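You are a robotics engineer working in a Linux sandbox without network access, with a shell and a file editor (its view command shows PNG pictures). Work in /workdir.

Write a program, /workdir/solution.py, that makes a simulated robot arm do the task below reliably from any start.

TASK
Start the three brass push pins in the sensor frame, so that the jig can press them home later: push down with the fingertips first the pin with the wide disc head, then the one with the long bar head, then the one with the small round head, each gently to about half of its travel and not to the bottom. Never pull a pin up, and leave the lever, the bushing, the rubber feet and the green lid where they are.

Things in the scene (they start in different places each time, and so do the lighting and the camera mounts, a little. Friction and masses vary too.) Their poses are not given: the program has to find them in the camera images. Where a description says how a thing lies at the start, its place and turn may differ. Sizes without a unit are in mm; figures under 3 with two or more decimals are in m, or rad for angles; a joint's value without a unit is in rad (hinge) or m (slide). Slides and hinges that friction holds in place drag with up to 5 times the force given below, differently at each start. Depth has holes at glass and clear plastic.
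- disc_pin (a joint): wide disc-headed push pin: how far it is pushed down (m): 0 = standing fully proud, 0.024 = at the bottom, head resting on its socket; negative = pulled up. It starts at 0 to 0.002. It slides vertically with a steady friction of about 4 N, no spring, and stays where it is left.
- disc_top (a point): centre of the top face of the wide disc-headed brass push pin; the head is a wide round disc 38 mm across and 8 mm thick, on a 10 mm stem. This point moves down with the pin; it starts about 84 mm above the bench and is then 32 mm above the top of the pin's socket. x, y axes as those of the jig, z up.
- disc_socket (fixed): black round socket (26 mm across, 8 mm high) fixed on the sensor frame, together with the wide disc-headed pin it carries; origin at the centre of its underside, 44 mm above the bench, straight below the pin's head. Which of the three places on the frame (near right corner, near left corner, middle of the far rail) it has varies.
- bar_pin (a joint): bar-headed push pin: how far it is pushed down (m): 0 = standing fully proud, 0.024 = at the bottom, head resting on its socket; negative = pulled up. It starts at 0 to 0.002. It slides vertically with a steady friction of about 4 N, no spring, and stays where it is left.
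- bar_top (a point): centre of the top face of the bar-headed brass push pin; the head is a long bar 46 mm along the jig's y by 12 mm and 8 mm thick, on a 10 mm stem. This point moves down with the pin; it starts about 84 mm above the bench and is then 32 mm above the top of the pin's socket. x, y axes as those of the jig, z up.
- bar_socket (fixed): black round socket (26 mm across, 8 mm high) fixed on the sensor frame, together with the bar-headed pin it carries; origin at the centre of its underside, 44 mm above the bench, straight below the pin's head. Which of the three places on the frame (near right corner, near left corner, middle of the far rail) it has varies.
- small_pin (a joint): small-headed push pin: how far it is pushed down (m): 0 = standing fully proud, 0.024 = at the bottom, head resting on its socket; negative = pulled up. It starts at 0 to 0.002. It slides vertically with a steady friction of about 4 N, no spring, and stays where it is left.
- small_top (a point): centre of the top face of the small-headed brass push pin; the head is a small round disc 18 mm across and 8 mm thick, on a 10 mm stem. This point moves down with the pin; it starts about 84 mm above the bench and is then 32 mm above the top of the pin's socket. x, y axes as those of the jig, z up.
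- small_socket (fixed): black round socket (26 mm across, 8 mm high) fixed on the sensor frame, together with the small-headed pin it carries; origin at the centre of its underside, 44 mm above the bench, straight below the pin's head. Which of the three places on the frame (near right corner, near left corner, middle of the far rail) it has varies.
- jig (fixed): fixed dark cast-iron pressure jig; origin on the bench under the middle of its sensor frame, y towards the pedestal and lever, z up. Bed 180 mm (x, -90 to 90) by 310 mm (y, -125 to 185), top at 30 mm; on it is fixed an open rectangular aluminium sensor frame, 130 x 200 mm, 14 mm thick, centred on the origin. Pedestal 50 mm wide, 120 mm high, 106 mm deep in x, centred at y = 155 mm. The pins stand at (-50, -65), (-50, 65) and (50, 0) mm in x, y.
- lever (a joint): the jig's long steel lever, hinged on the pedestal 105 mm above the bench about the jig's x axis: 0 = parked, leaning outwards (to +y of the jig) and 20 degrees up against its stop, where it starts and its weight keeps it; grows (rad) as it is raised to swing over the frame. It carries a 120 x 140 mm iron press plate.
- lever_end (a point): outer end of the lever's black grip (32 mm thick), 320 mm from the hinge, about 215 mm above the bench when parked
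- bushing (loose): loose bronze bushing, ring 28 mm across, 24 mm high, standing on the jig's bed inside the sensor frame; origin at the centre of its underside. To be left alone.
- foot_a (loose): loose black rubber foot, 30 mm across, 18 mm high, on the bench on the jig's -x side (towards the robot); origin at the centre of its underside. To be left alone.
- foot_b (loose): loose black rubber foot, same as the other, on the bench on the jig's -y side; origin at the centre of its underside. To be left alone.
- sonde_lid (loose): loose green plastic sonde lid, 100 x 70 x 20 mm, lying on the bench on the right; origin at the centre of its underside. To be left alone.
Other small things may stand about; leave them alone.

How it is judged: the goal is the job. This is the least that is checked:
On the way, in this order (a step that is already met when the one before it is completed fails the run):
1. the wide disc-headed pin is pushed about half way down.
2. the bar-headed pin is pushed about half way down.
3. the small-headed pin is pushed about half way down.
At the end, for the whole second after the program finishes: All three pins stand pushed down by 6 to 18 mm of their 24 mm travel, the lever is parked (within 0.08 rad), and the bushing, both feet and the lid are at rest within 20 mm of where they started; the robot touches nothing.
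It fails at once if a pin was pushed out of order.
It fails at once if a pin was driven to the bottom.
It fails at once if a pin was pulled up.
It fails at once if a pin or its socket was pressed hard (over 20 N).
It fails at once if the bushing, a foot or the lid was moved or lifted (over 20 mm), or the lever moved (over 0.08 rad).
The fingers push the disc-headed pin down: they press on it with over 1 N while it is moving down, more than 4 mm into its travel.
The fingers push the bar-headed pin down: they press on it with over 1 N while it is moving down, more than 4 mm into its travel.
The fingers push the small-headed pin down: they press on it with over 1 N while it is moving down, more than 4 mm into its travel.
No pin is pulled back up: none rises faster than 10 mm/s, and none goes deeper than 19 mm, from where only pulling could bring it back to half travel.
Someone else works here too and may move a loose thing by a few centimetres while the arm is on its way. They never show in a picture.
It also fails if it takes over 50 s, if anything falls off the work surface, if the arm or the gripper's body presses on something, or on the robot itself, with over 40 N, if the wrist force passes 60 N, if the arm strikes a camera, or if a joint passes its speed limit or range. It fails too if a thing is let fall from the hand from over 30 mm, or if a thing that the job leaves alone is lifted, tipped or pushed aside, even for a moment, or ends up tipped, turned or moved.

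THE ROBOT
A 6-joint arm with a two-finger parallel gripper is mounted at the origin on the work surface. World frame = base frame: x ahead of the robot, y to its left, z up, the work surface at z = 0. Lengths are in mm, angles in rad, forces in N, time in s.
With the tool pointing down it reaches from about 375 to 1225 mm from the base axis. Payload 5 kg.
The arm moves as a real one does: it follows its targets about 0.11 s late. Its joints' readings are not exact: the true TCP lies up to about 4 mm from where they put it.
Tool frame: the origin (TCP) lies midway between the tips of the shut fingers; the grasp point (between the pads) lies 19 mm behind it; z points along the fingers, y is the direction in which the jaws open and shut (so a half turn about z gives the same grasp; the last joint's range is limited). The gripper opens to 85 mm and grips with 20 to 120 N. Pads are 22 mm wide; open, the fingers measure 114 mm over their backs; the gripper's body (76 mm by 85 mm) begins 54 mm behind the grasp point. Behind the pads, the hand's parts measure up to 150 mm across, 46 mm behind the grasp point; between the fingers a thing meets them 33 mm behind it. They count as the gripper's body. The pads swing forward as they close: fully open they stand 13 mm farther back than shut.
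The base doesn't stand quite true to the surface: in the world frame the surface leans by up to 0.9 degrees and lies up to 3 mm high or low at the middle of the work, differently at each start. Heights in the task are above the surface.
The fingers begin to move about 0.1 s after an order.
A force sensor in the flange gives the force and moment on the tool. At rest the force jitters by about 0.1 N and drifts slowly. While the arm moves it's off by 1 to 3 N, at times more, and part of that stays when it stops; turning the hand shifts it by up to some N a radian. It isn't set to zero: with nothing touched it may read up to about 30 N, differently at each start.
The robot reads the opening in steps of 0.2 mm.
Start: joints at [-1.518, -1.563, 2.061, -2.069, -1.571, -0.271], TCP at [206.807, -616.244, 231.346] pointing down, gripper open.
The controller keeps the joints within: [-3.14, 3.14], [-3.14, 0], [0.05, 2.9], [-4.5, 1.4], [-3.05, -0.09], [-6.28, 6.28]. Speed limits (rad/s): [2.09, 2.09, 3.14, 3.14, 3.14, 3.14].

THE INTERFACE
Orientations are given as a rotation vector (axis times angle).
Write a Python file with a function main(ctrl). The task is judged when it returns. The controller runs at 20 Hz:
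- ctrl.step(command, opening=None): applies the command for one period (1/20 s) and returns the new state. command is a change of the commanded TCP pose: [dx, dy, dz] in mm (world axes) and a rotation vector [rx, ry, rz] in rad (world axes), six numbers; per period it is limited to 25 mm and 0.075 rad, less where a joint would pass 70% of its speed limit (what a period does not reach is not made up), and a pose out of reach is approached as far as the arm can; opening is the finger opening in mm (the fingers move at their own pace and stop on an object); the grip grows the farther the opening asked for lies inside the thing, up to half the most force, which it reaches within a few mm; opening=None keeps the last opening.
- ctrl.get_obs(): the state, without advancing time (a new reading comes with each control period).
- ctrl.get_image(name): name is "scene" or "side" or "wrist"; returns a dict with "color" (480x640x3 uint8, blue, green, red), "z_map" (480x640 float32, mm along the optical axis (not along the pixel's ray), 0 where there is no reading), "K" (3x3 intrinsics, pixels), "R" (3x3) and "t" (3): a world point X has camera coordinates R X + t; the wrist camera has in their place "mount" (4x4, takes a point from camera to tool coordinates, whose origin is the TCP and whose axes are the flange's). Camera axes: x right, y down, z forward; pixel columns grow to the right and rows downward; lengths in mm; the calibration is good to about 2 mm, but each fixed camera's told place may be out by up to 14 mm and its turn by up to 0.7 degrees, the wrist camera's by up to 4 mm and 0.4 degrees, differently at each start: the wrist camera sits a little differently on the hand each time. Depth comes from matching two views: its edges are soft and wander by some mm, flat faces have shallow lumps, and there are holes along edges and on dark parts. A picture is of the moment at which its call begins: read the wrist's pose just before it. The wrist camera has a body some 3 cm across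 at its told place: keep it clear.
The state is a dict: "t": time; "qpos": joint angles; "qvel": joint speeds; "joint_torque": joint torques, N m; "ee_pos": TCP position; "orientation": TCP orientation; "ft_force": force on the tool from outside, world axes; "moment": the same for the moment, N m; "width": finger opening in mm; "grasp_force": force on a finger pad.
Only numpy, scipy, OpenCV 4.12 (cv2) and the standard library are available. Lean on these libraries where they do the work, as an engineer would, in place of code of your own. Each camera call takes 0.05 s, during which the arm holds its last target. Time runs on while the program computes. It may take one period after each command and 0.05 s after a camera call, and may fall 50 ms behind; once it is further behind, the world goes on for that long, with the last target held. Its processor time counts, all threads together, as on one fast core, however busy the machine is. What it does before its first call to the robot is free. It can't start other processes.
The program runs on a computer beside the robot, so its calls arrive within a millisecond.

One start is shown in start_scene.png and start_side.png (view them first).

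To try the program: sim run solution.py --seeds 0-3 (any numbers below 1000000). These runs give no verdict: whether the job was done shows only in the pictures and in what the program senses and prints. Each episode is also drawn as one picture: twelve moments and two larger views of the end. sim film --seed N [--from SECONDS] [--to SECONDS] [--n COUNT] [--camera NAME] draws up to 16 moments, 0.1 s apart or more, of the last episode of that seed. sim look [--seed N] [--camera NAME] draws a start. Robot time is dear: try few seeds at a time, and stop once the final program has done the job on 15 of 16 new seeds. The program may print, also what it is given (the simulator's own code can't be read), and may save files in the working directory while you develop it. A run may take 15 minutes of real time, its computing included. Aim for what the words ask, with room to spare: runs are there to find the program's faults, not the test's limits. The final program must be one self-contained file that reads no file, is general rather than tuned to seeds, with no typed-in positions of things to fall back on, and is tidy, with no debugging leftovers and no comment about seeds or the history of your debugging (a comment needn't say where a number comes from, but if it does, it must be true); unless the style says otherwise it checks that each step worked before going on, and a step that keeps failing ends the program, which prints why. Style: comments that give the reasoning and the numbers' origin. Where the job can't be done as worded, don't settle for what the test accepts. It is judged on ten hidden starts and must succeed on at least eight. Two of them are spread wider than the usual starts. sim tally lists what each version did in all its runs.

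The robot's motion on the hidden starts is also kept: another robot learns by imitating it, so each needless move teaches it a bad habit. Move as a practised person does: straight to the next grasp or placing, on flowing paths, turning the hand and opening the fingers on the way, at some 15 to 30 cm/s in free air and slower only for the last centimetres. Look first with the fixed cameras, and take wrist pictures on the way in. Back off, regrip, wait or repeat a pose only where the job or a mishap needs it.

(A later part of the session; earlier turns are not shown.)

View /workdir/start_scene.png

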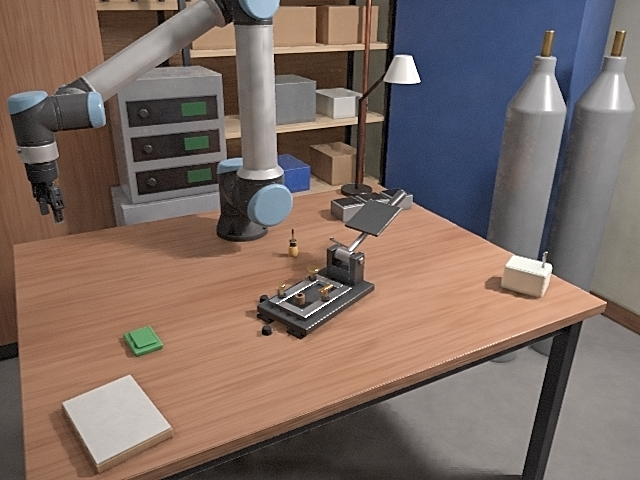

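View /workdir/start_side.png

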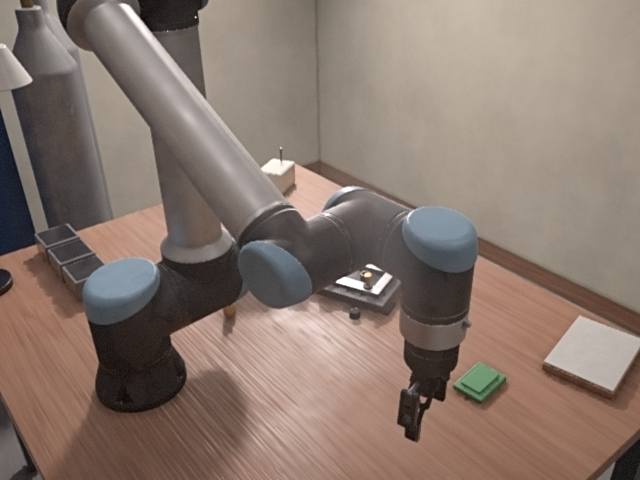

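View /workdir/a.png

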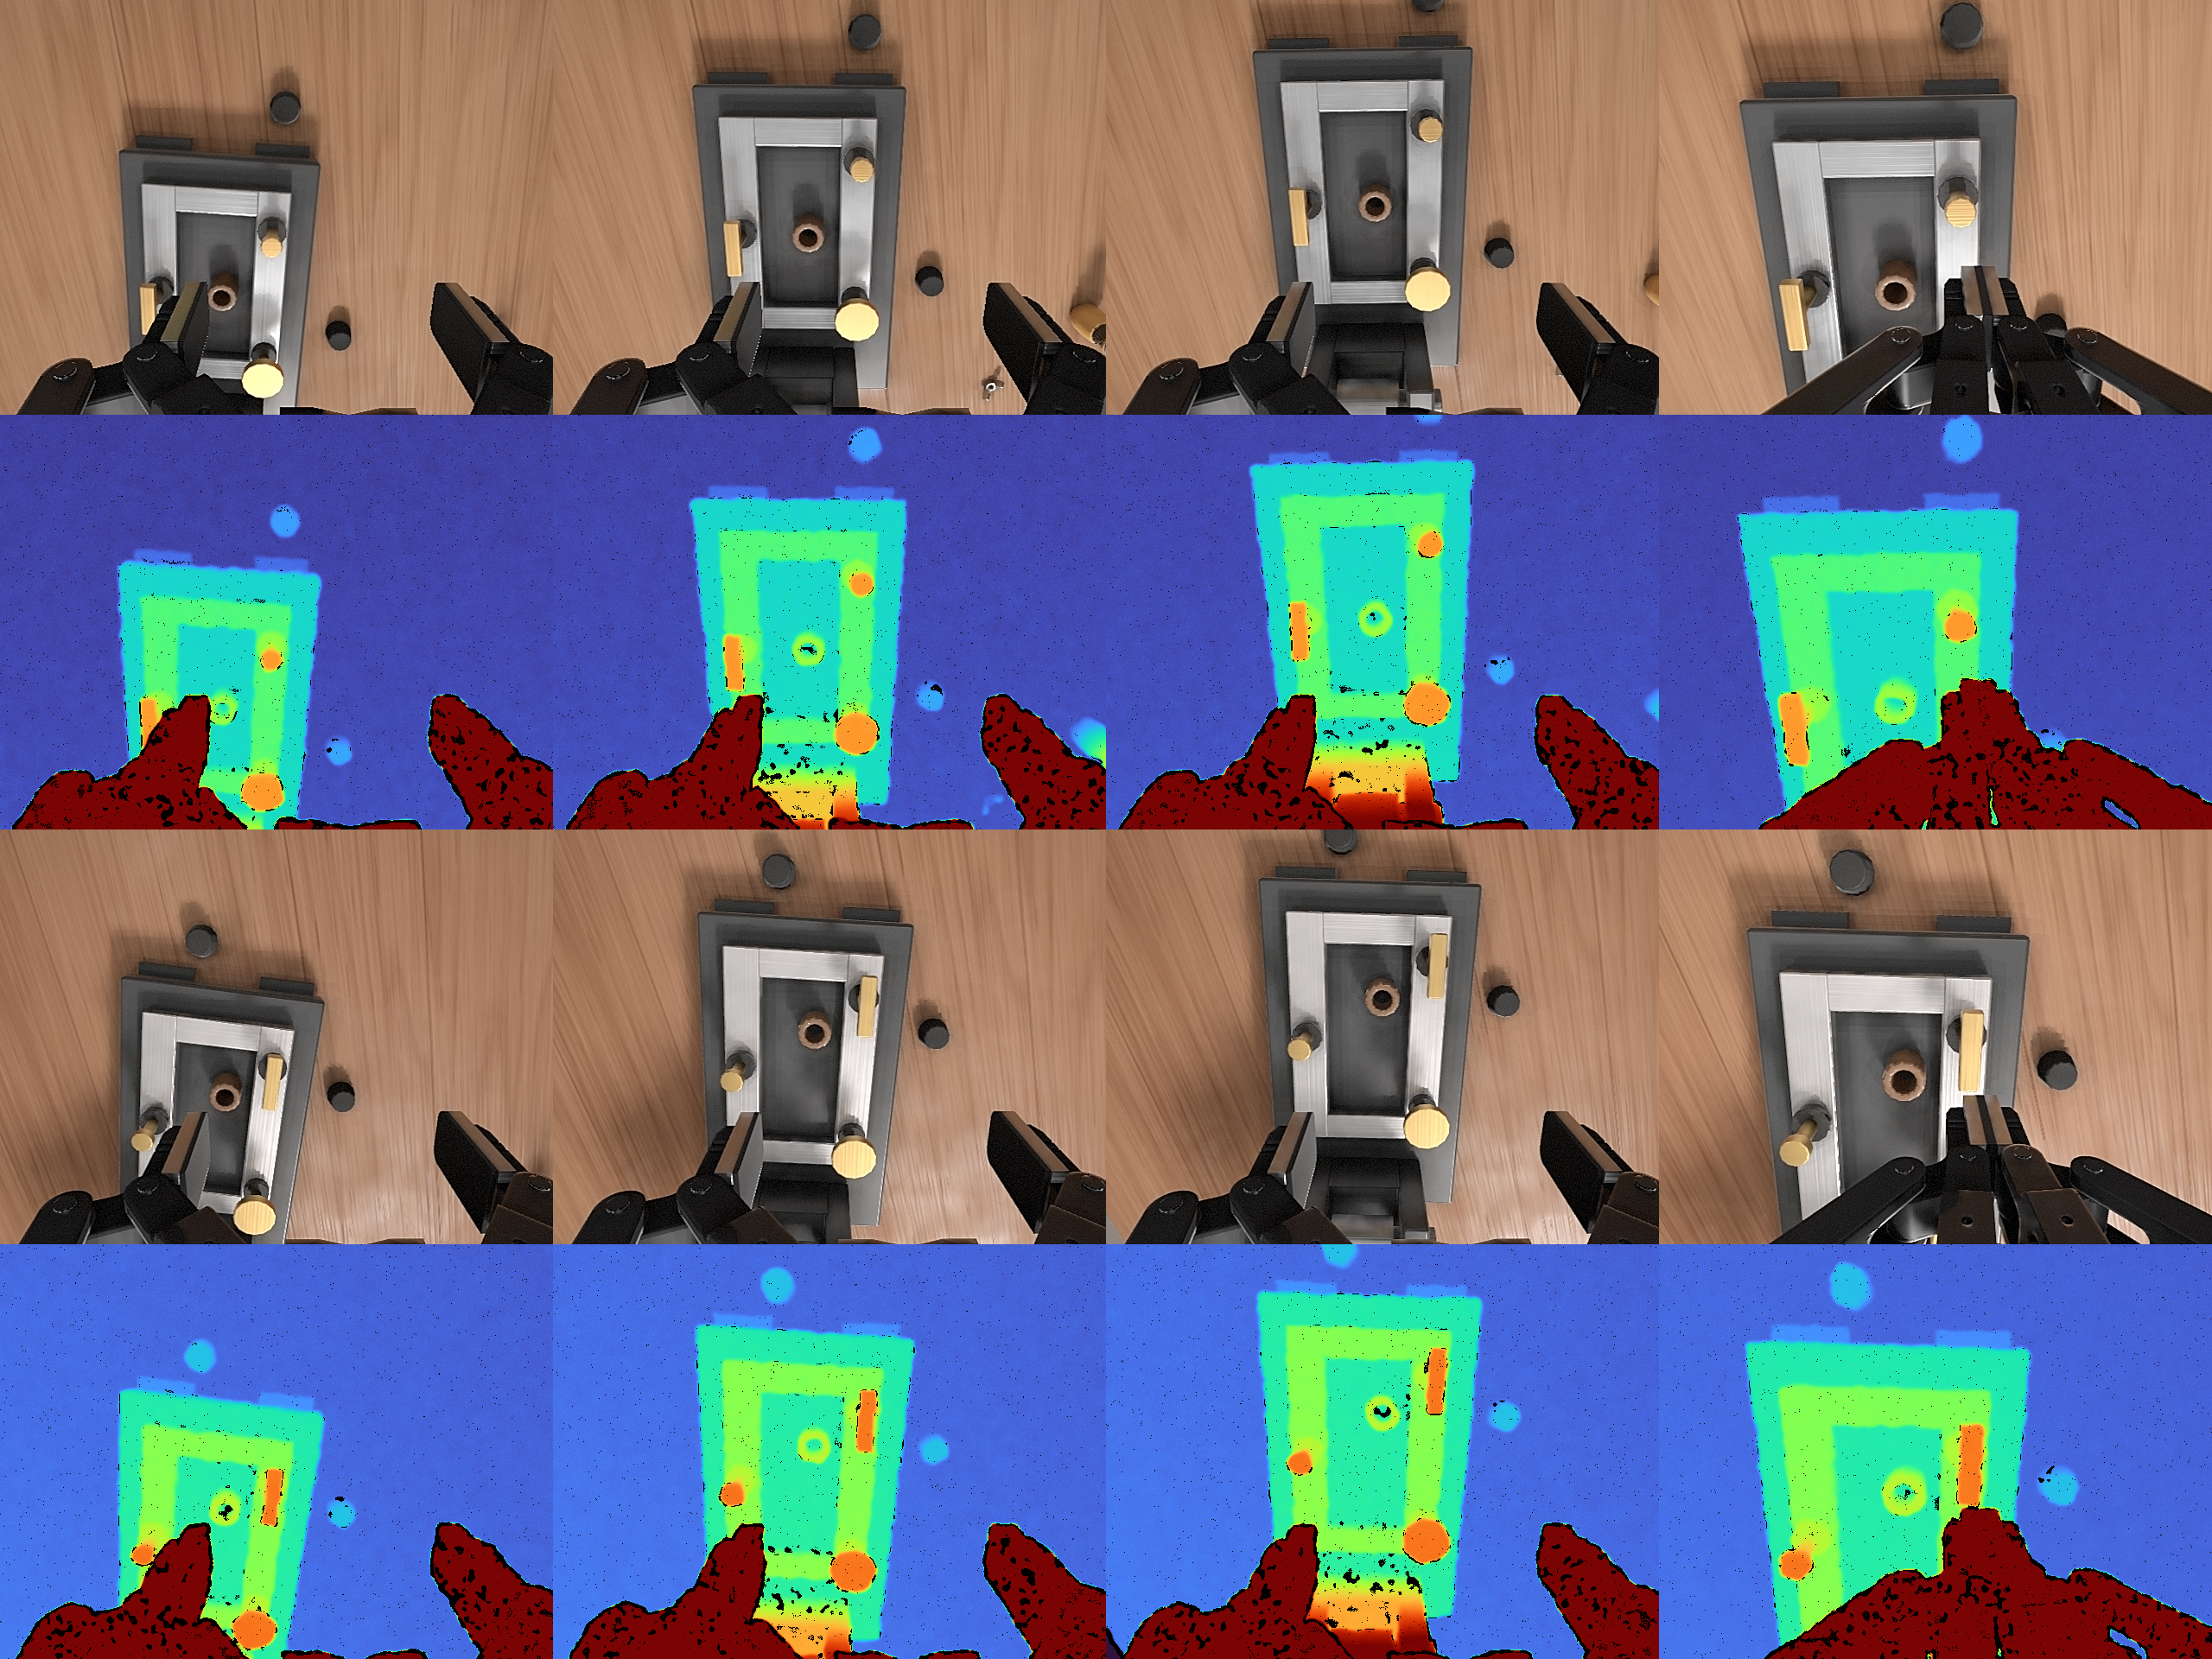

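```bash
cd /workdir; cat > solution.py <<'E'
"""Start three push pins in the jig's sensor frame: disc head, bar head, small head.

The scene camera finds the jig; a wrist picture taken on the way in tells the
heads apart and places them. Each pin is pushed with the shut fingertips, by a
stroke counted from where the force sensor feels the head, and its depth is
checked with the wrist camera as the hand lifts off. Units: mm, s, N, rad.
"""
import cv2
import numpy as np
from scipy.interpolate import BPoly
from scipy.spatial.transform import Rotation

DT = 0.05
UP = np.array([0.0, 0.0, 1.0])

# The jig, from the task's description. HEADS: width and length, in pushing order.
HEADS = {"disc": (38, 38), "bar": (12, 46), "small": (18, 18)}
PLACES = np.array([[-50.0, -65.0], [-50.0, 65.0], [50.0, 0.0]])
HEAD_HEIGHT = 84.0
FRAME_HEIGHT = 44.0
GOAL_DEPTH = 12.0       # half of the 24 mm travel
START_DEPTH = 1.0       # a pin starts 0 to 2 mm down

FREE_SPEED = 260.0
ACCELERATION = 600.0
PUSH_SPEED = 18.0
HOVER = 10.0


class Failure(Exception):
    """A step of the job did not work; the text says why."""


def back_project(image, rotation, origin, stride=1):
    """World point of each pixel and a mask of the pixels that have a depth."""
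    K = np.asarray(image["K"])
    z = image["z_map"][::stride, ::stride]
    v, u = np.indices(z.shape) * stride
    rays = np.dstack([(u - K[0, 2]) / K[0, 0] * z, (v - K[1, 2]) / K[1, 1] * z, z])
    return rays @ rotation.T + origin, z > 0


def fit_bench(points):
    """Plane z = a x + b y + c through the bench, refitted in ever narrower bands."""
    design = np.c_[points[:, :2], np.ones(len(points))]
    plane = np.array([0.0, 0.0, np.percentile(points[:, 2], 35)])
    for band in (20, 12, 7, 7):
        near = np.abs(points[:, 2] - design @ plane) < band
        plane = np.linalg.lstsq(design[near], points[near, 2], rcond=None)[0]
    return plane


def height_above(plane, points):
    return points[..., 2] - points[..., :2] @ plane[:2] - plane[2]


class Jig:
    """Where the jig stands on the bench."""

    def __init__(self, xy, yaw):
        self.origin = np.array([xy[0], xy[1], 0.0])
        self.turn = Rotation.from_euler("z", yaw)

    def to_world(self, point):
        return self.origin + self.turn.apply(point)

    def to_local(self, point):
        return self.turn.inv().apply(point - self.origin)


def find_jig(image):
    R = np.asarray(image["R"])
    points, valid = back_project(image, R.T, -R.T @ np.asarray(image["t"]))
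    points = points[valid]
    radius = np.hypot(points[:, 0], points[:, 1])
    reach, cell = 1300.0, 8.0
    points = points[(points[:, 0] > 0) & (radius > 200) & (radius < reach)
                    & (points[:, 2] > -70) & (points[:, 2] < 270)]
    height = height_above(fit_bench(points[points[:, 2] < 60][::10]), points)

    corner = np.array([0.0, -reach])
    index = ((points[:, :2] - corner) / cell).astype(int)
    rows = int(reach / cell) + 1

    def occupied(chosen):
        grid = np.zeros((rows, 2 * rows), np.float32)
        grid[index[chosen, 0], index[chosen, 1]] = 1
        return grid

    bed = occupied((height > 20) & (height < 55))
    low = bed - occupied(height < 12) * (1 - bed)
    tall = occupied(height > 95)

    span = np.arange(-30, 31) * cell
    gx, gy = np.meshgrid(span, span, indexing="ij")
    best = (-np.inf, None)
    for yaw in np.radians(np.arange(-90, 91, 3)):
        x = np.cos(yaw) * gx + np.sin(yaw) * gy
        y = np.cos(yaw) * gy - np.sin(yaw) * gx

        def box(half_x, y0, y1):
            return ((np.abs(x) < half_x) & (y > y0) & (y < y1)).astype(np.float32)

        pedestal = box(53, 130, 180)
        low_model = 2 * box(90, -125, 185) - box(120, -155, 215) - pedestal
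        tall_model = pedestal - box(90, -125, 110)
        score = (cv2.filter2D(low, -1, low_model, borderType=cv2.BORDER_CONSTANT)
                 + cv2.filter2D(tall, -1, tall_model, borderType=cv2.BORDER_CONSTANT))
        _, peak, _, (col, row) = cv2.minMaxLoc(score)
        if peak > best[0]:
            best = (peak, Jig(corner + (np.array([row, col]) + 0.5) * cell, yaw))
    print("jig", best[0], best[1].origin, best[1].turn.as_rotvec(degrees=True)[2])
    return best[1] if best[0] > 600 else None


def wrist_view(ctrl):
    """World points of a wrist picture, the usable pixels, and those at or near the hand."""
    state = ctrl.get_obs()
    image = ctrl.get_image("wrist")
    tool = Rotation.from_rotvec(state["orientation"]).as_matrix()
    mount = np.asarray(image["mount"])
    rotation, origin = tool @ mount[:3, :3], tool @ mount[:3, 3] + state["ee_pos"]
    points, valid = back_project(image, rotation, origin, stride=2)
    hand = valid & (points[..., 2] > state["ee_pos"][2] - 8)
    blocked = cv2.dilate(hand.astype(np.uint8), np.ones((7, 7), np.uint8)) > 0
    blocked[[0, -1], :] = blocked[:, [0, -1]] = True
    return points, valid & ~blocked, blocked


def find_heads(view, jig):
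    points, usable, blocked = view
    height = height_above(fit_bench(points[usable][::10]), points)
    mask = (usable & (np.abs(height - HEAD_HEIGHT) < 12)).astype(np.uint8)
    count, labels = cv2.connectedComponents(mask)
    rim = cv2.dilate(blocked.astype(np.uint8), np.ones((3, 3), np.uint8)) > 0
    heads = {}
    for label in range(1, count):
        blob = labels == label
        if blob.sum() < 30 or (blob & rim).any():
            continue
        face = points[blob]
        top = np.percentile(face[:, 2], 65)
        face = face[np.abs(face[:, 2] - top) < 4]
        centre, size, _ = cv2.minAreaRect(face[:, :2].astype(np.float32))
        centre = np.array([*centre, top])
        off = np.linalg.norm(PLACES - jig.to_local(centre)[:2], axis=1)
        print("  blob", centre.round(1), np.round(sorted(size), 1), off.min().round(1))
        for name, shape in HEADS.items():
            if off.min() < 50 and np.abs(np.sort(size) - shape).max() < 7:
                heads[name] = (int(off.argmin()), centre)
    return heads


def locate_pins(heads):
    places = [place for place, _ in heads.values()]
    if len(places) < 2 or len(set(places)) < len(places):
        return None
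    seen = np.array([centre for _, centre in heads.values()])
    model = PLACES[places] @ [1, 1j]
    found = seen[:, :2] @ [1, 1j]
    yaw = np.angle(np.vdot(model - model.mean(), found - found.mean()))
    shift = found.mean() - model.mean() * np.exp(1j * yaw)
    if np.abs(model * np.exp(1j * yaw) + shift - found).max() > 5:
        return None
    jig = Jig((shift.real, shift.imag), yaw)
    spare = [place for place in range(len(PLACES)) if place not in places]
    tops = {}
    for name in HEADS:
        place, z = (heads[name][0], heads[name][1][2]) if name in heads else (spare[0], seen[:, 2].mean())
        tops[name] = jig.to_world([*PLACES[place], z])
    return jig, tops


def measure_depth(view, top, jig):
    points, usable, _ = view
    points = points[usable]
    points = points[np.linalg.norm(points[:, :2] - top[:2], axis=1) < 60]
    drop = top[2] - points[:, 2]
    off = np.linalg.norm(points[:, :2] - top[:2], axis=1)
    head = points[(off < 22) & (drop > -8) & (drop < 26), 2]
    frame = points[np.abs(drop - (HEAD_HEIGHT - FRAME_HEIGHT)) < 6, 2]
    if len(head) < 20 or len(frame) < 50:
        return None
    print("  n", len(head), len(frame), np.percentile(head, [25, 50, 65, 80]).round(1), np.median(frame).round(1))
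    return HEAD_HEIGHT - FRAME_HEIGHT - (np.percentile(head, 65) - np.median(frame))


class Arm:
    def __init__(self, ctrl):
        self.ctrl = ctrl
        self.state = ctrl.get_obs()
        self.target = np.array(self.state["ee_pos"])
        self.turn = Rotation.from_rotvec(self.state["orientation"])
        self.velocity = np.zeros(3)
        self.opening = None

    @property
    def position(self):
        return np.asarray(self.state["ee_pos"])

    def step(self, target, turn=None):
        turn = self.turn if turn is None else turn
        move = target - self.target
        spin = (turn * self.turn.inv()).as_rotvec()
        self.state = self.ctrl.step(np.r_[move, spin], self.opening)
        self.target, self.turn, self.velocity = target, turn, move / DT

    def glide(self, via, end_speed=0.0, turn=None, turn_by=1.0):
        control = np.array([self.target, *via])
        curve = BPoly(control[:, None, :], [0, 1])
        u = np.linspace(0, 1, 200)
        path, d1, d2 = curve(u), curve(u, 1), curve(u, 2)
        ds = np.linalg.norm(np.diff(path, axis=0), axis=1)
        bend = np.linalg.norm(np.cross(d1, d2), axis=1) / (np.linalg.norm(d1, axis=1) ** 3 + 1e-9)
        speed = np.minimum(FREE_SPEED, np.sqrt(ACCELERATION / (bend + 1e-9)))
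        speed[0], speed[-1] = np.linalg.norm(self.velocity), end_speed
        for i in range(len(ds)):
            speed[i + 1] = min(speed[i + 1], np.sqrt(speed[i] ** 2 + 2 * ACCELERATION * ds[i]))
        for i in reversed(range(len(ds))):
            speed[i] = min(speed[i], np.sqrt(speed[i + 1] ** 2 + 2 * ACCELERATION * ds[i]))
        times = np.r_[0, np.cumsum(2 * ds / (speed[:-1] + speed[1:]))]
        first = self.turn
        spin = np.zeros(3) if turn is None else (turn * first.inv()).as_rotvec()
        steps = int(np.ceil(times[-1] / DT))
        for share in np.arange(1, steps + 1) / steps:
            ease = (1 - np.cos(np.pi * min(share / turn_by, 1))) / 2
            self.step(curve(np.interp(share * times[-1], times, u)),
                      Rotation.from_rotvec(spin * ease) * first)
            yield

    def move(self, via, **options):
        for _ in self.glide(via, **options):
            pass


def hand_turn(jig):
    return jig.turn * Rotation.from_euler("xz", [np.pi, -np.pi / 2])


def fly_in(arm, jig):
    view = jig.to_world([-35, -45, 235])
    heading = (view - arm.target) / np.linalg.norm(view - arm.target) + jig.turn.apply([0, 1, 0])
    wait = 0
    for _ in arm.glide([view - 100 * heading, view], turn=hand_turn(jig), turn_by=0.75):
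        wait -= 1
        if wait <= 0 and jig.to_local(arm.position)[1] > -125:
            print("look at", jig.to_local(arm.position).round())
            found = locate_pins(find_heads(wrist_view(arm.ctrl), jig))
            if found:
                return found
            wait = 4
    raise Failure("no heads")


def push(arm, top):
    while arm.target[2] > top[2] - 11:
        arm.step(arm.target - UP * PUSH_SPEED * DT)
    for _ in range(6):
        arm.step(arm.target)


def main(ctrl):
    arm = Arm(ctrl)
    jig = find_jig(ctrl.get_image("scene"))
    jig, tops = fly_in(arm, jig)
    print(tops)
    arm.opening = 0
    names = list(HEADS)
    hover = tops["disc"] + HOVER * UP
    arm.move([arm.target + 0.25 * arm.velocity, hover + 70 * UP, hover], end_speed=PUSH_SPEED, turn=hand_turn(jig))
    for name, following in zip(names, names[1:] + [None]):
        top = tops[name]
        push(arm, top)
        if following:
            hover = tops[following] + HOVER * UP
            via = [arm.target + 55 * UP, arm.target + 55 * UP, hover + 30 * UP, hover]
        else:
            via = [arm.target + 70 * UP]
        bottom, seen = arm.position[2], False
        for _ in arm.glide(via, end_speed=PUSH_SPEED if following else 0):
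            if not seen and arm.position[2] > bottom + (18 if following else 35):
                seen = True
                print(name, "top", top[2].round(1), "bottom", bottom.round(1), "depth", measure_depth(wrist_view(ctrl), top, jig))
E
cat > wrap.py <<'E'

_main=main
def main(ctrl):
    import pickle
    class W:
        L=[];I=[]
        def step(s,c,o=None):
            r=ctrl.step(c,o);s.L.append((np.array(c),r));return r
        def get_obs(s):return ctrl.get_obs()
        def get_image(s,n):
            o=ctrl.get_obs();r=ctrl.get_image(n);s.I.append((n,o,r));return r
    w=W();f0=ctrl.get_obs()['ft_force']
    try:_main(w)
    finally:
        import time
        fn='d/run_%d_%d.pkl'%(time.time(),abs(f0[0])*1000);print(fn)
        pickle.dump((w.L,w.I),open(fn,'wb'))
E
cat solution.py wrap.py > dev.py; sim run dev.py --seeds 0-3
```

```text
seed 0: ran (12.73 s, 0.23 s of it while the program computed)
  peaks (forces smoothed over 0.04 s; joint_speed as a share of its limit): {'wrist_N': 5.56, 'joint_speed': 0.29}
  printed:
    jig 1015.0 [ 604. -120.    0.] -18.000000000000004
    look at [ -50. -117.  235.]
      blob [ 536.2 -170.7   89.3] [10.1 41.7] 4.3
      blob [573.2 -45.6  90. ] [33.4 36.8] 4.4
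    {'disc': array([573.17421461, -45.82486092,  89.9935625 ]), 'bar': array([ 536.23514818, -170.46636833,   89.25479683]), 'small': array([ 650.58276402, -136.56028111,   89.62417967])}
      n 959 2977 [80.  80.7 81.  81.3] 50.1
    disc top 90.0 bottom 78.5 depth 9.132502125887854
      n 488 2515 [78.8 79.8 80.2 80.5] 49.1
    bar top 89.3 bottom 77.8 depth 8.924320504829367
      n 346 2025 [78.6 80.2 80.7 81.1] 49.6
    small top 89.6 bottom 78.2 depth 8.964914755691595
    d/run_1799215867_6554.pkl
seed 1: ran (13.47 s, 0.22 s of it while the program computed)
  peaks (forces smoothed over 0.04 s; joint_speed as a share of its limit): {'wrist_N': 12.47, 'joint_speed': 0.23}
  printed:
    jig 1018.0 [644. 120.   0.] 27.0
    look at [-100. -119.  235.]
      blob [618.4  41.9  85.5] [31.3 37. ] 10.8
      blob [562.7 158.6  84.1] [12.9 16.5] 8.0
    {'disc': array([618.53890225,  41.55106752,  85.47183726]), 'bar': array([680.83830469, 143.25546495,  84.77162221]), 'small': array([562.6002579 , 158.90040953,  84.07140716])}
      n 1168 2038 [74.8 75.4 75.7 76. ] 45.0
    disc top 85.5 bottom 74.2 depth 9.335326553628931
      n 485 2237 [73.  74.3 74.6 75. ] 44.6
    bar top 84.8 bottom 73.4 depth 9.95969815839021
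      n 323 2816 [70.7 73.5 73.9 74.3] 45.7
    small top 84.1 bottom 72.7 depth 11.82266624233796
    d/run_1799215868_1762.pkl
seed 2: ran (13.0 s, 0.45 s of it while the program computed)
  peaks (forces smoothed over 0.04 s; joint_speed as a share of its limit): {'wrist_N': 13.14, 'joint_speed': 0.25}
  printed:
    jig 984.0 [548. -64.   0.] -9.0
    look at [ -52. -117.  235.]
      blob [ 489.5 -132.3   83.1] [13.2 15.5] 12.0
      blob [509.   -5.   83.2] [33.5 37.1] 13.0
    {'disc': array([509.11348696,  -4.41578433,  83.22182657]), 'bar': array([598.08389799, -83.84667229,  83.16580368]), 'small': array([ 489.37348203, -132.90832188,   83.10978079])}
      n 1085 2880 [71.4 72.  72.2 72.5] 44.6
    disc top 83.2 bottom 71.9 depth 12.3649007425784
      n 472 2289 [70.6 71.6 71.9 72.2] 44.1
    bar top 83.2 bottom 71.9 depth 12.206029306461971
      n 301 2179 [69.  71.4 71.9 72.2] 43.2
    small top 83.1 bottom 71.8 depth 11.332130728407435
    d/run_1799215871_492.pkl
seed 3: ran (13.32 s, 0.38 s of it while the program computed)
  peaks (forces smoothed over 0.04 s; joint_speed as a share of its limit): {'wrist_N': 12.89, 'joint_speed': 0.22}
  printed:
    jig 944.0 [636. -40.   0.] 14.999999999999998
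    look at [ -93. -125.  235.]
      blob [ 602.1 -117.7   85.7] [14.4 15.7] 3.1
    look at [-60. -86. 235.]
      blob [ 602.8 -114.9   85.6] [13.9 14.5] 1.9
      blob [571.2  12.1  84.7] [ 9.4 46.9] 2.2
    {'disc': array([684.00219252, -27.27518335,  85.14109506]), 'bar': array([571.258536  ,  11.63327223,  84.6730588 ]), 'small': array([ 602.67322669, -114.51393229,   85.60913131])}
      n 1121 1975 [75.1 75.7 76.  76.3] 48.0
    disc top 85.1 bottom 74.0 depth 11.949662498888443
      n 379 3428 [74.2 75.1 75.5 75.8] 46.3
    bar top 84.7 bottom 73.5 depth 10.78382086937394
      n 360 2119 [73.8 76.2 76.5 76.8] 46.3
    small top 85.6 bottom 74.5 depth 9.876427614316356
    d/run_1799215868_5878.pkl
seed 0 drawn, picture: /workdir/pics/film_13_0.png
seed 1 drawn, picture: /workdir/pics/film_13_1.png
seed 2 drawn, picture: /workdir/pics/film_13_2.png
seed 3 drawn, picture: /workdir/pics/film_13_3.png
4 run
```

```bash
cd /workdir; cat > pl.py <<'E'
import pickle,sys,cv2,numpy as np
rows=[]
for f in sys.argv[1:]:
    L,I=pickle.load(open(f,'rb'))
    t=np.array([s['t'] for c,s in L]);P=np.array([s['ee_pos'] for c,s in L]);F=np.array([s['ft_force'] for c,s in L]);F-=F[0]
    v=np.r_[0,np.linalg.norm(np.diff(P,axis=0),axis=1)/np.diff(t)];w=np.array([s['width'] for c,s in L])
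    im=np.full((380,1800,3),255,'u1')
    for y in range(-5,25,5): cv2.line(im,(0,300-y*14),(1800,300-y*14),(220,)*3)
    def ln(y,c): cv2.polylines(im,[np.c_[t*130,300-y].astype('i4')],False,c,1,cv2.LINE_AA)
    ln(F[:,2]*14,(0,0,255));ln(F[:,0]*14,(200,200,255));ln(F[:,1]*14,(255,200,255));ln((P[:,2]-70)*3,(255,0,0));ln(v,(0,160,0));ln(w,(0,0,0))
    rows.append(im)
cv2.imwrite('a.png',np.vstack(rows))
E
python3 pl.py d/run_*; python3 - <<'E'
import pickle,glob,numpy as np
for f in sorted(glob.glob('/workdir/d/run_*'))[:2]:
    L,I=pickle.load(open(f,'rb'))
    for c,s in L:
        if s['ee_pos'][2]<112 and s['t']<9.3: print(round(s['t'],2),round(c[2],2),s['ee_pos'][2].round(2),s['ft_force'].round(1),s['width'],round(s['grasp_force'],1))
E
```

View /workdir/a.png

View /workdir/pics/film_13_1.png

```text
3.63 -3.11 110.64 [  9.   10.7 -22.5] 0.0 0.0
3.68 -1.68 105.92 [  9.3  11.2 -21.3] 0.0 0.0
3.73 -0.9 102.71 [  9.5  11.1 -21.7] 0.0 0.0
3.78 -0.9 100.63 [  9.4  10.4 -20.7] 0.0 0.0
3.83 -0.9 99.29 [  9.5  10.5 -20.4] 0.0 0.0
3.88 -0.9 98.27 [  9.5  10.6 -20.6] 0.0 0.0
3.93 -0.9 97.34 [  8.8  11.2 -20.9] 0.0 0.0
3.98 -0.9 96.44 [  8.9  11.1 -20.2] 0.0 0.0
4.03 -0.9 95.55 [  8.9  11.5 -20.2] 0.0 0.0
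4.08 -0.9 94.65 [  9.3  10.9 -20.5] 0.0 0.0
4.13 -0.9 93.75 [  9.6  10.1 -20.4] 0.0 0.0
4.18 -0.9 92.86 [  9.4  10.8 -20.7] 0.0 0.0
4.23 -0.9 91.96 [  9.7  10.6 -20.4] 0.0 0.0
4.28 -0.9 91.05 [  9.6  10.9 -20.8] 0.0 0.0
4.33 -0.9 90.16 [  9.   10.9 -21. ] 0.0 0.0
4.38 -0.9 89.26 [  8.7  10.8 -21.1] 0.0 0.0
4.43 -0.9 88.36 [  9.1  11.2 -20.8] 0.0 0.0
4.48 -0.9 87.46 [  9.3  11.1 -20.5] 0.0 0.0
4.53 -0.9 86.56 [  8.9  11.4 -16.9] 0.0 2.0
4.58 -0.9 85.76 [  7.7  11.6 -16.5] 0.0 2.0
4.63 -0.9 84.87 [  7.5  11.9 -16.5] 0.0 2.0
4.68 -0.9 83.98 [  7.1  11.3 -16.3] 0.0 2.0
4.73 -0.9 83.08 [  7.7  11.7 -16.3] 0.0 2.0
4.78 -0.9 82.18 [  7.4  11.6 -16.8] 0.0 2.0
4.83 -0.9 81.28 [  7.7  11.8 -16.8] 0.0 2.0
4.88 -0.9 80.38 [  7.7  11.8 -16.5] 0.0 2.0
4.93 0.0 79.51 [  8.2  12.6 -17. ] 0.0 2.0
4.98 0.0 78.92 [  8.2  12.  -17.2] 0.0 1.9
5.03 0.0 78.66 [  7.9  12.  -17.1] 0.0 1.9
5.08 0.0 78.56 [  7.8  12.  -16.9] 0.0 1.9
5.13 0.0 78.53 [  7.5  11.9 -16.9] 0.0 1.9
5.18 0.0 78.52 [  7.7  12.  -16.9] 0.0 1.9
5.23 0.91 78.54 [  8.1  11.6 -18.1] 0.0 1.2
5.28 2.11 78.8 [  9.3  10.6 -21.4] 0.0 0.0
5.33 3.73 79.85 [  9.1  11.  -22.1] 0.0 0.0
5.38 5.23 82.07 [  9.3  11.4 -21.6] 0.0 0.0
5.43 6.73 85.7 [  9.3  10.4 -22.4] 0.0 0.0
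5.48 7.73 90.79 [  9.2  10.6 -22.3] 0.0 0.0
5.53 6.33 97.16 [  9.6  11.1 -21.1] 0.0 0.0
5.63 4.79 108.44 [  9.1  11.8 -20.7] 0.0 0.0
5.68 3.8 111.97 [  9.8  11.8 -20.9] 0.0 0.0
6.33 -3.65 111.34 [  8.7   9.5 -20. ] 0.0 0.0
6.38 -2.94 107.72 [  9.    9.6 -20.5] 0.0 0.0
6.43 -1.65 104.44 [  8.8  10.2 -21.2] 0.0 0.0
6.48 -0.9 101.71 [  8.8  10.4 -20.9] 0.0 0.0
6.53 -0.9 99.84 [  8.9  10.2 -20.9] 0.0 0.0
6.58 -0.9 98.56 [  9.1  11.  -20.7] 0.0 0.0
6.63 -0.9 97.54 [  9.1  11.2 -20.5] 0.0 0.0
6.68 -0.9 96.61 [  9.8  11.2 -20.5] 0.0 0.0
6.73 -0.9 95.71 [  9.5  11.  -20.6] 0.0 0.0
6.78 -0.9 94.81 [  8.8  11.  -20.6] 0.0 0.0
6.83 -0.9 93.91 [  9.1  11.  -20.7] 0.0 0.0
6.88 -0.9 93.01 [  9.4  11.4 -20.3] 0.0 0.0
6.93 -0.9 92.12 [  9.3  11.2 -20. ] 0.0 0.0
6.98 -0.9 91.22 [  9.   11.1 -20.3] 0.0 0.0
7.03 -0.9 90.32 [  9.5  10.3 -20.8] 0.0 0.0
7.08 -0.9 89.42 [  9.4  11.  -20.5] 0.0 0.0
7.13 -0.9 88.52 [  8.9  11.3 -20. ] 0.0 0.0
7.18 -0.9 87.62 [  9.2  11.4 -20.2] 0.0 0.0
7.23 -0.9 86.72 [  9.6  11.6 -20.7] 0.0 0.0
7.28 -0.9 85.85 [  8.9  12.  -15.5] 0.0 2.5
7.33 -0.9 85.04 [  7.5  12.1 -15.9] 0.0 2.5
7.38 -0.9 84.16 [  7.7  12.1 -15.5] 0.0 2.5
7.43 -0.9 83.26 [  7.6  12.2 -15.7] 0.0 2.5
7.48 -0.9 82.37 [  8.   12.5 -15.7] 0.0 2.5
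7.53 -0.9 81.47 [  8.1  12.9 -15.5] 0.0 2.5
7.58 -0.9 80.57 [  8.3  12.8 -15.8] 0.0 2.5
7.63 -0.9 79.67 [  7.7  12.9 -15.7] 0.0 2.5
7.68 0.0 78.79 [  7.6  12.8 -15.7] 0.0 2.5
7.73 0.0 78.2 [  8.2  13.1 -16. ] 0.0 2.4
7.78 0.0 77.94 [  8.4  13.1 -16.3] 0.0 2.4
7.83 0.0 77.84 [  8.1  13.  -15.7] 0.0 2.4
7.88 0.0 77.81 [  8.1  12.7 -15.7] 0.0 2.4
7.93 0.0 77.8 [  8.3  13.1 -15.9] 0.0 2.4
7.98 0.88 77.82 [  8.6  12.6 -17.5] 0.0 1.7
8.03 1.97 78.06 [  9.7  11.1 -21.3] 0.0 0.0
8.08 3.51 79.05 [  9.8  11.5 -21.5] 0.0 0.0
8.13 4.95 81.14 [  9.2  10.7 -22. ] 0.0 0.0
8.18 6.35 84.55 [  9.2  11.1 -21.9] 0.0 0.0
8.23 7.58 89.36 [  8.8  10.5 -21.4] 0.0 0.0
8.28 6.66 95.46 [  9.3  11.  -21.7] 0.0 0.0
8.33 5.04 102.12 [  9.    9.3 -20. ] 0.0 0.0
9.08 -3.6 111.61 [  9.1  10.5 -20. ] 0.0 0.0
9.13 -2.84 108.02 [ 10.3  11.  -20.3] 0.0 0.0
9.18 -1.58 104.74 [  9.9  10.7 -20.5] 0.0 0.0
9.23 -0.9 102.01 [  9.2  11.1 -21.3] 0.0 0.0
9.28 -0.9 100.15 [  9.5  10.8 -20.5] 0.0 0.0
4.32 -4.46 111.69 [  2.8 -11.7  -6.1] 0.0 0.0
4.37 -3.01 105.79 [  2.8 -11.7  -4.7] 0.0 0.0
4.42 -1.63 101.27 [  2.4 -11.9  -5.7] 0.0 0.0
4.47 -0.9 98.06 [  2.2 -11.4  -6. ] 0.0 0.0
4.52 -0.9 96.05 [  2.7 -11.4  -5.4] 0.0 0.0
4.57 -0.9 94.75 [  2.7 -11.1  -5.3] 0.0 0.0
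4.62 -0.9 93.73 [  2.2 -11.5  -4.8] 0.0 0.0
4.67 -0.9 92.81 [  2.3 -11.5  -5.1] 0.0 0.0
4.72 -0.9 91.91 [  2.3 -11.2  -5.1] 0.0 0.0
4.77 -0.9 91.02 [  2.3 -11.   -4.8] 0.0 0.0
4.82 -0.9 90.13 [  2.5 -11.   -4.9] 0.0 0.0
4.87 -0.9 89.23 [  2.7 -11.4  -4.6] 0.0 0.0
4.92 -0.9 88.34 [  2.2 -11.5  -5.1] 0.0 0.0
4.97 -0.9 87.43 [  2.3 -12.1  -5.1] 0.0 0.0
5.02 -0.9 86.53 [  2.3 -11.7  -4.5] 0.0 0.0
5.07 -0.9 85.63 [  2.1 -11.6  -4.8] 0.0 0.0
5.12 -0.9 84.73 [  2.5 -11.1  -4.5] 0.0 0.0
5.17 -0.9 83.83 [  2.3 -11.   -4.4] 0.0 0.0
5.22 -0.9 83.18 [-2.8 -9.6  6.6] 0.0 5.5
5.27 -0.9 82.36 [-3.  -9.8  6. ] 0.0 5.5
5.32 -0.9 81.49 [ -3.3 -10.2   6.7] 0.0 5.5
5.37 -0.9 80.6 [ -3.3 -10.4   6.5] 0.0 5.5
5.42 -0.9 79.71 [ -3.1 -10.8   6.1] 0.0 5.5
5.47 -0.9 78.8 [ -3.6 -10.7   6.4] 0.0 5.5
5.52 -0.9 77.9 [ -3.3 -10.6   6.6] 0.0 5.5
5.57 -0.9 77.0 [ -2.7 -10.3   6.5] 0.0 5.5
5.62 -0.9 76.09 [ -4.  -10.3   6.1] 0.0 5.5
5.67 0.0 75.21 [ -3.6 -10.8   5.8] 0.0 5.5
5.72 0.0 74.62 [ -3.4 -10.7   5.6] 0.0 5.4
5.77 0.0 74.36 [ -3.5 -10.7   6.1] 0.0 5.4
5.82 0.0 74.25 [ -3.5 -10.8   6. ] 0.0 5.4
5.87 0.0 74.22 [ -3.3 -10.8   6.2] 0.0 5.4
5.92 0.0 74.21 [ -3.6 -11.    6.1] 0.0 5.4
5.97 0.88 74.23 [ -3.4 -10.8   4.7] 0.0 4.7
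6.02 1.98 74.42 [  2.1 -11.3  -5.6] 0.0 0.0
6.07 3.52 75.32 [  2.7 -11.6  -5.4] 0.0 0.0
6.12 4.96 77.37 [  2.1 -11.1  -6.5] 0.0 0.0
6.17 6.37 80.78 [  2.2 -11.9  -6.4] 0.0 0.0
6.22 7.58 85.6 [  2.  -10.8  -5.6] 0.0 0.0
6.27 6.63 91.71 [  1.6 -11.6  -5.6] 0.0 0.0
6.32 5.01 98.38 [  1.5 -11.5  -5.8] 0.0 0.0
6.42 3.91 108.54 [  2.3 -11.5  -4.8] 0.0 0.0
6.47 3.13 111.44 [  1.9 -12.5  -6.5] 0.0 0.0
7.02 -3.75 110.31 [  2.7 -11.2  -5.4] 0.0 0.0
7.07 -3.61 106.8 [  2.8 -11.5  -4.9] 0.0 0.0
7.12 -2.84 103.2 [ 1.9 -9.5 -4.6] 0.0 0.0
7.17 -1.59 99.86 [  2.3 -10.   -6.2] 0.0 0.0
7.22 -0.9 97.13 [  2.6 -10.9  -5.8] 0.0 0.0
7.27 -0.9 95.28 [  2.2 -11.8  -5.5] 0.0 0.0
7.32 -0.9 94.02 [  1.9 -11.7  -4.7] 0.0 0.0
7.37 -0.9 93.02 [  1.9 -11.8  -4.4] 0.0 0.0
7.42 -0.9 92.11 [  1.8 -11.7  -5. ] 0.0 0.0
7.47 -0.9 91.21 [  2.  -11.6  -4.7] 0.0 0.0
7.52 -0.9 90.32 [  1.7 -11.3  -4.5] 0.0 0.0
7.57 -0.9 89.43 [  1.8 -11.4  -4.9] 0.0 0.0
7.62 -0.9 88.53 [  1.9 -11.2  -5.4] 0.0 0.0
7.67 -0.9 87.64 [  2.5 -12.   -5. ] 0.0 0.0
7.72 -0.9 86.73 [  2.6 -11.3  -4.4] 0.0 0.0
7.77 -0.9 85.83 [  2.6 -11.6  -4.2] 0.0 0.0
7.82 -0.9 84.94 [  2.1 -11.4  -4.1] 0.0 0.0
7.87 -0.9 84.03 [  2.3 -11.4  -5. ] 0.0 0.0
7.92 -0.9 83.13 [  1.9 -11.8  -4.9] 0.0 0.0
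7.97 -0.9 82.38 [  0.1 -11.7   1.9] 0.0 3.2
8.02 -0.9 81.57 [ -0.6 -11.4   2. ] 0.0 3.2
8.07 -0.9 80.69 [ -1.3 -10.8   1.7] 0.0 3.2
8.12 -0.9 79.79 [ -1.1 -11.3   2. ] 0.0 3.2
8.17 -0.9 78.9 [ -0.6 -11.3   1.6] 0.0 3.2
8.22 -0.9 77.99 [ -0.9 -10.8   0.9] 0.0 3.2
8.27 -0.9 77.09 [ -1.7 -11.3   1.3] 0.0 3.2
8.32 -0.9 76.18 [ -1.5 -11.8   1.5] 0.0 3.2
8.37 -0.9 75.28 [ -1.7 -11.8   2. ] 0.0 3.2
8.42 0.0 74.41 [ -1.2 -11.3   1.5] 0.0 3.2
8.47 0.0 73.8 [ -1.  -11.4   1. ] 0.0 3.1
8.52 0.0 73.54 [ -1.4 -11.3   1.4] 0.0 3.1
8.57 0.0 73.44 [ -1.5 -11.4   1.3] 0.0 3.1
8.62 0.0 73.41 [ -1.5 -11.4   1.4] 0.0 3.1
8.67 0.0 73.4 [ -1.6 -11.3   1.5] 0.0 3.1
8.72 0.88 73.42 [ -1.1 -11.3   0.1] 0.0 2.5
8.77 1.98 73.63 [  2.4 -11.2  -5.5] 0.0 0.0
8.82 3.52 74.57 [  2.1 -11.7  -5.6] 0.0 0.0
8.87 4.96 76.63 [  1.7 -11.6  -5.9] 0.0 0.0
8.92 6.37 80.04 [  1.2 -11.1  -6.9] 0.0 0.0
8.97 7.58 84.87 [  2.2 -11.8  -6.9] 0.0 0.0
9.02 6.63 91.01 [  2.4 -12.5  -6.9] 0.0 0.0
9.07 5.01 97.72 [  3.  -11.7  -5.5] 0.0 0.0
9.17 3.91 107.88 [  3.  -11.6  -5.2] 0.0 0.0
9.22 3.13 110.82 [  3.5 -11.3  -5.3] 0.0 0.0
```

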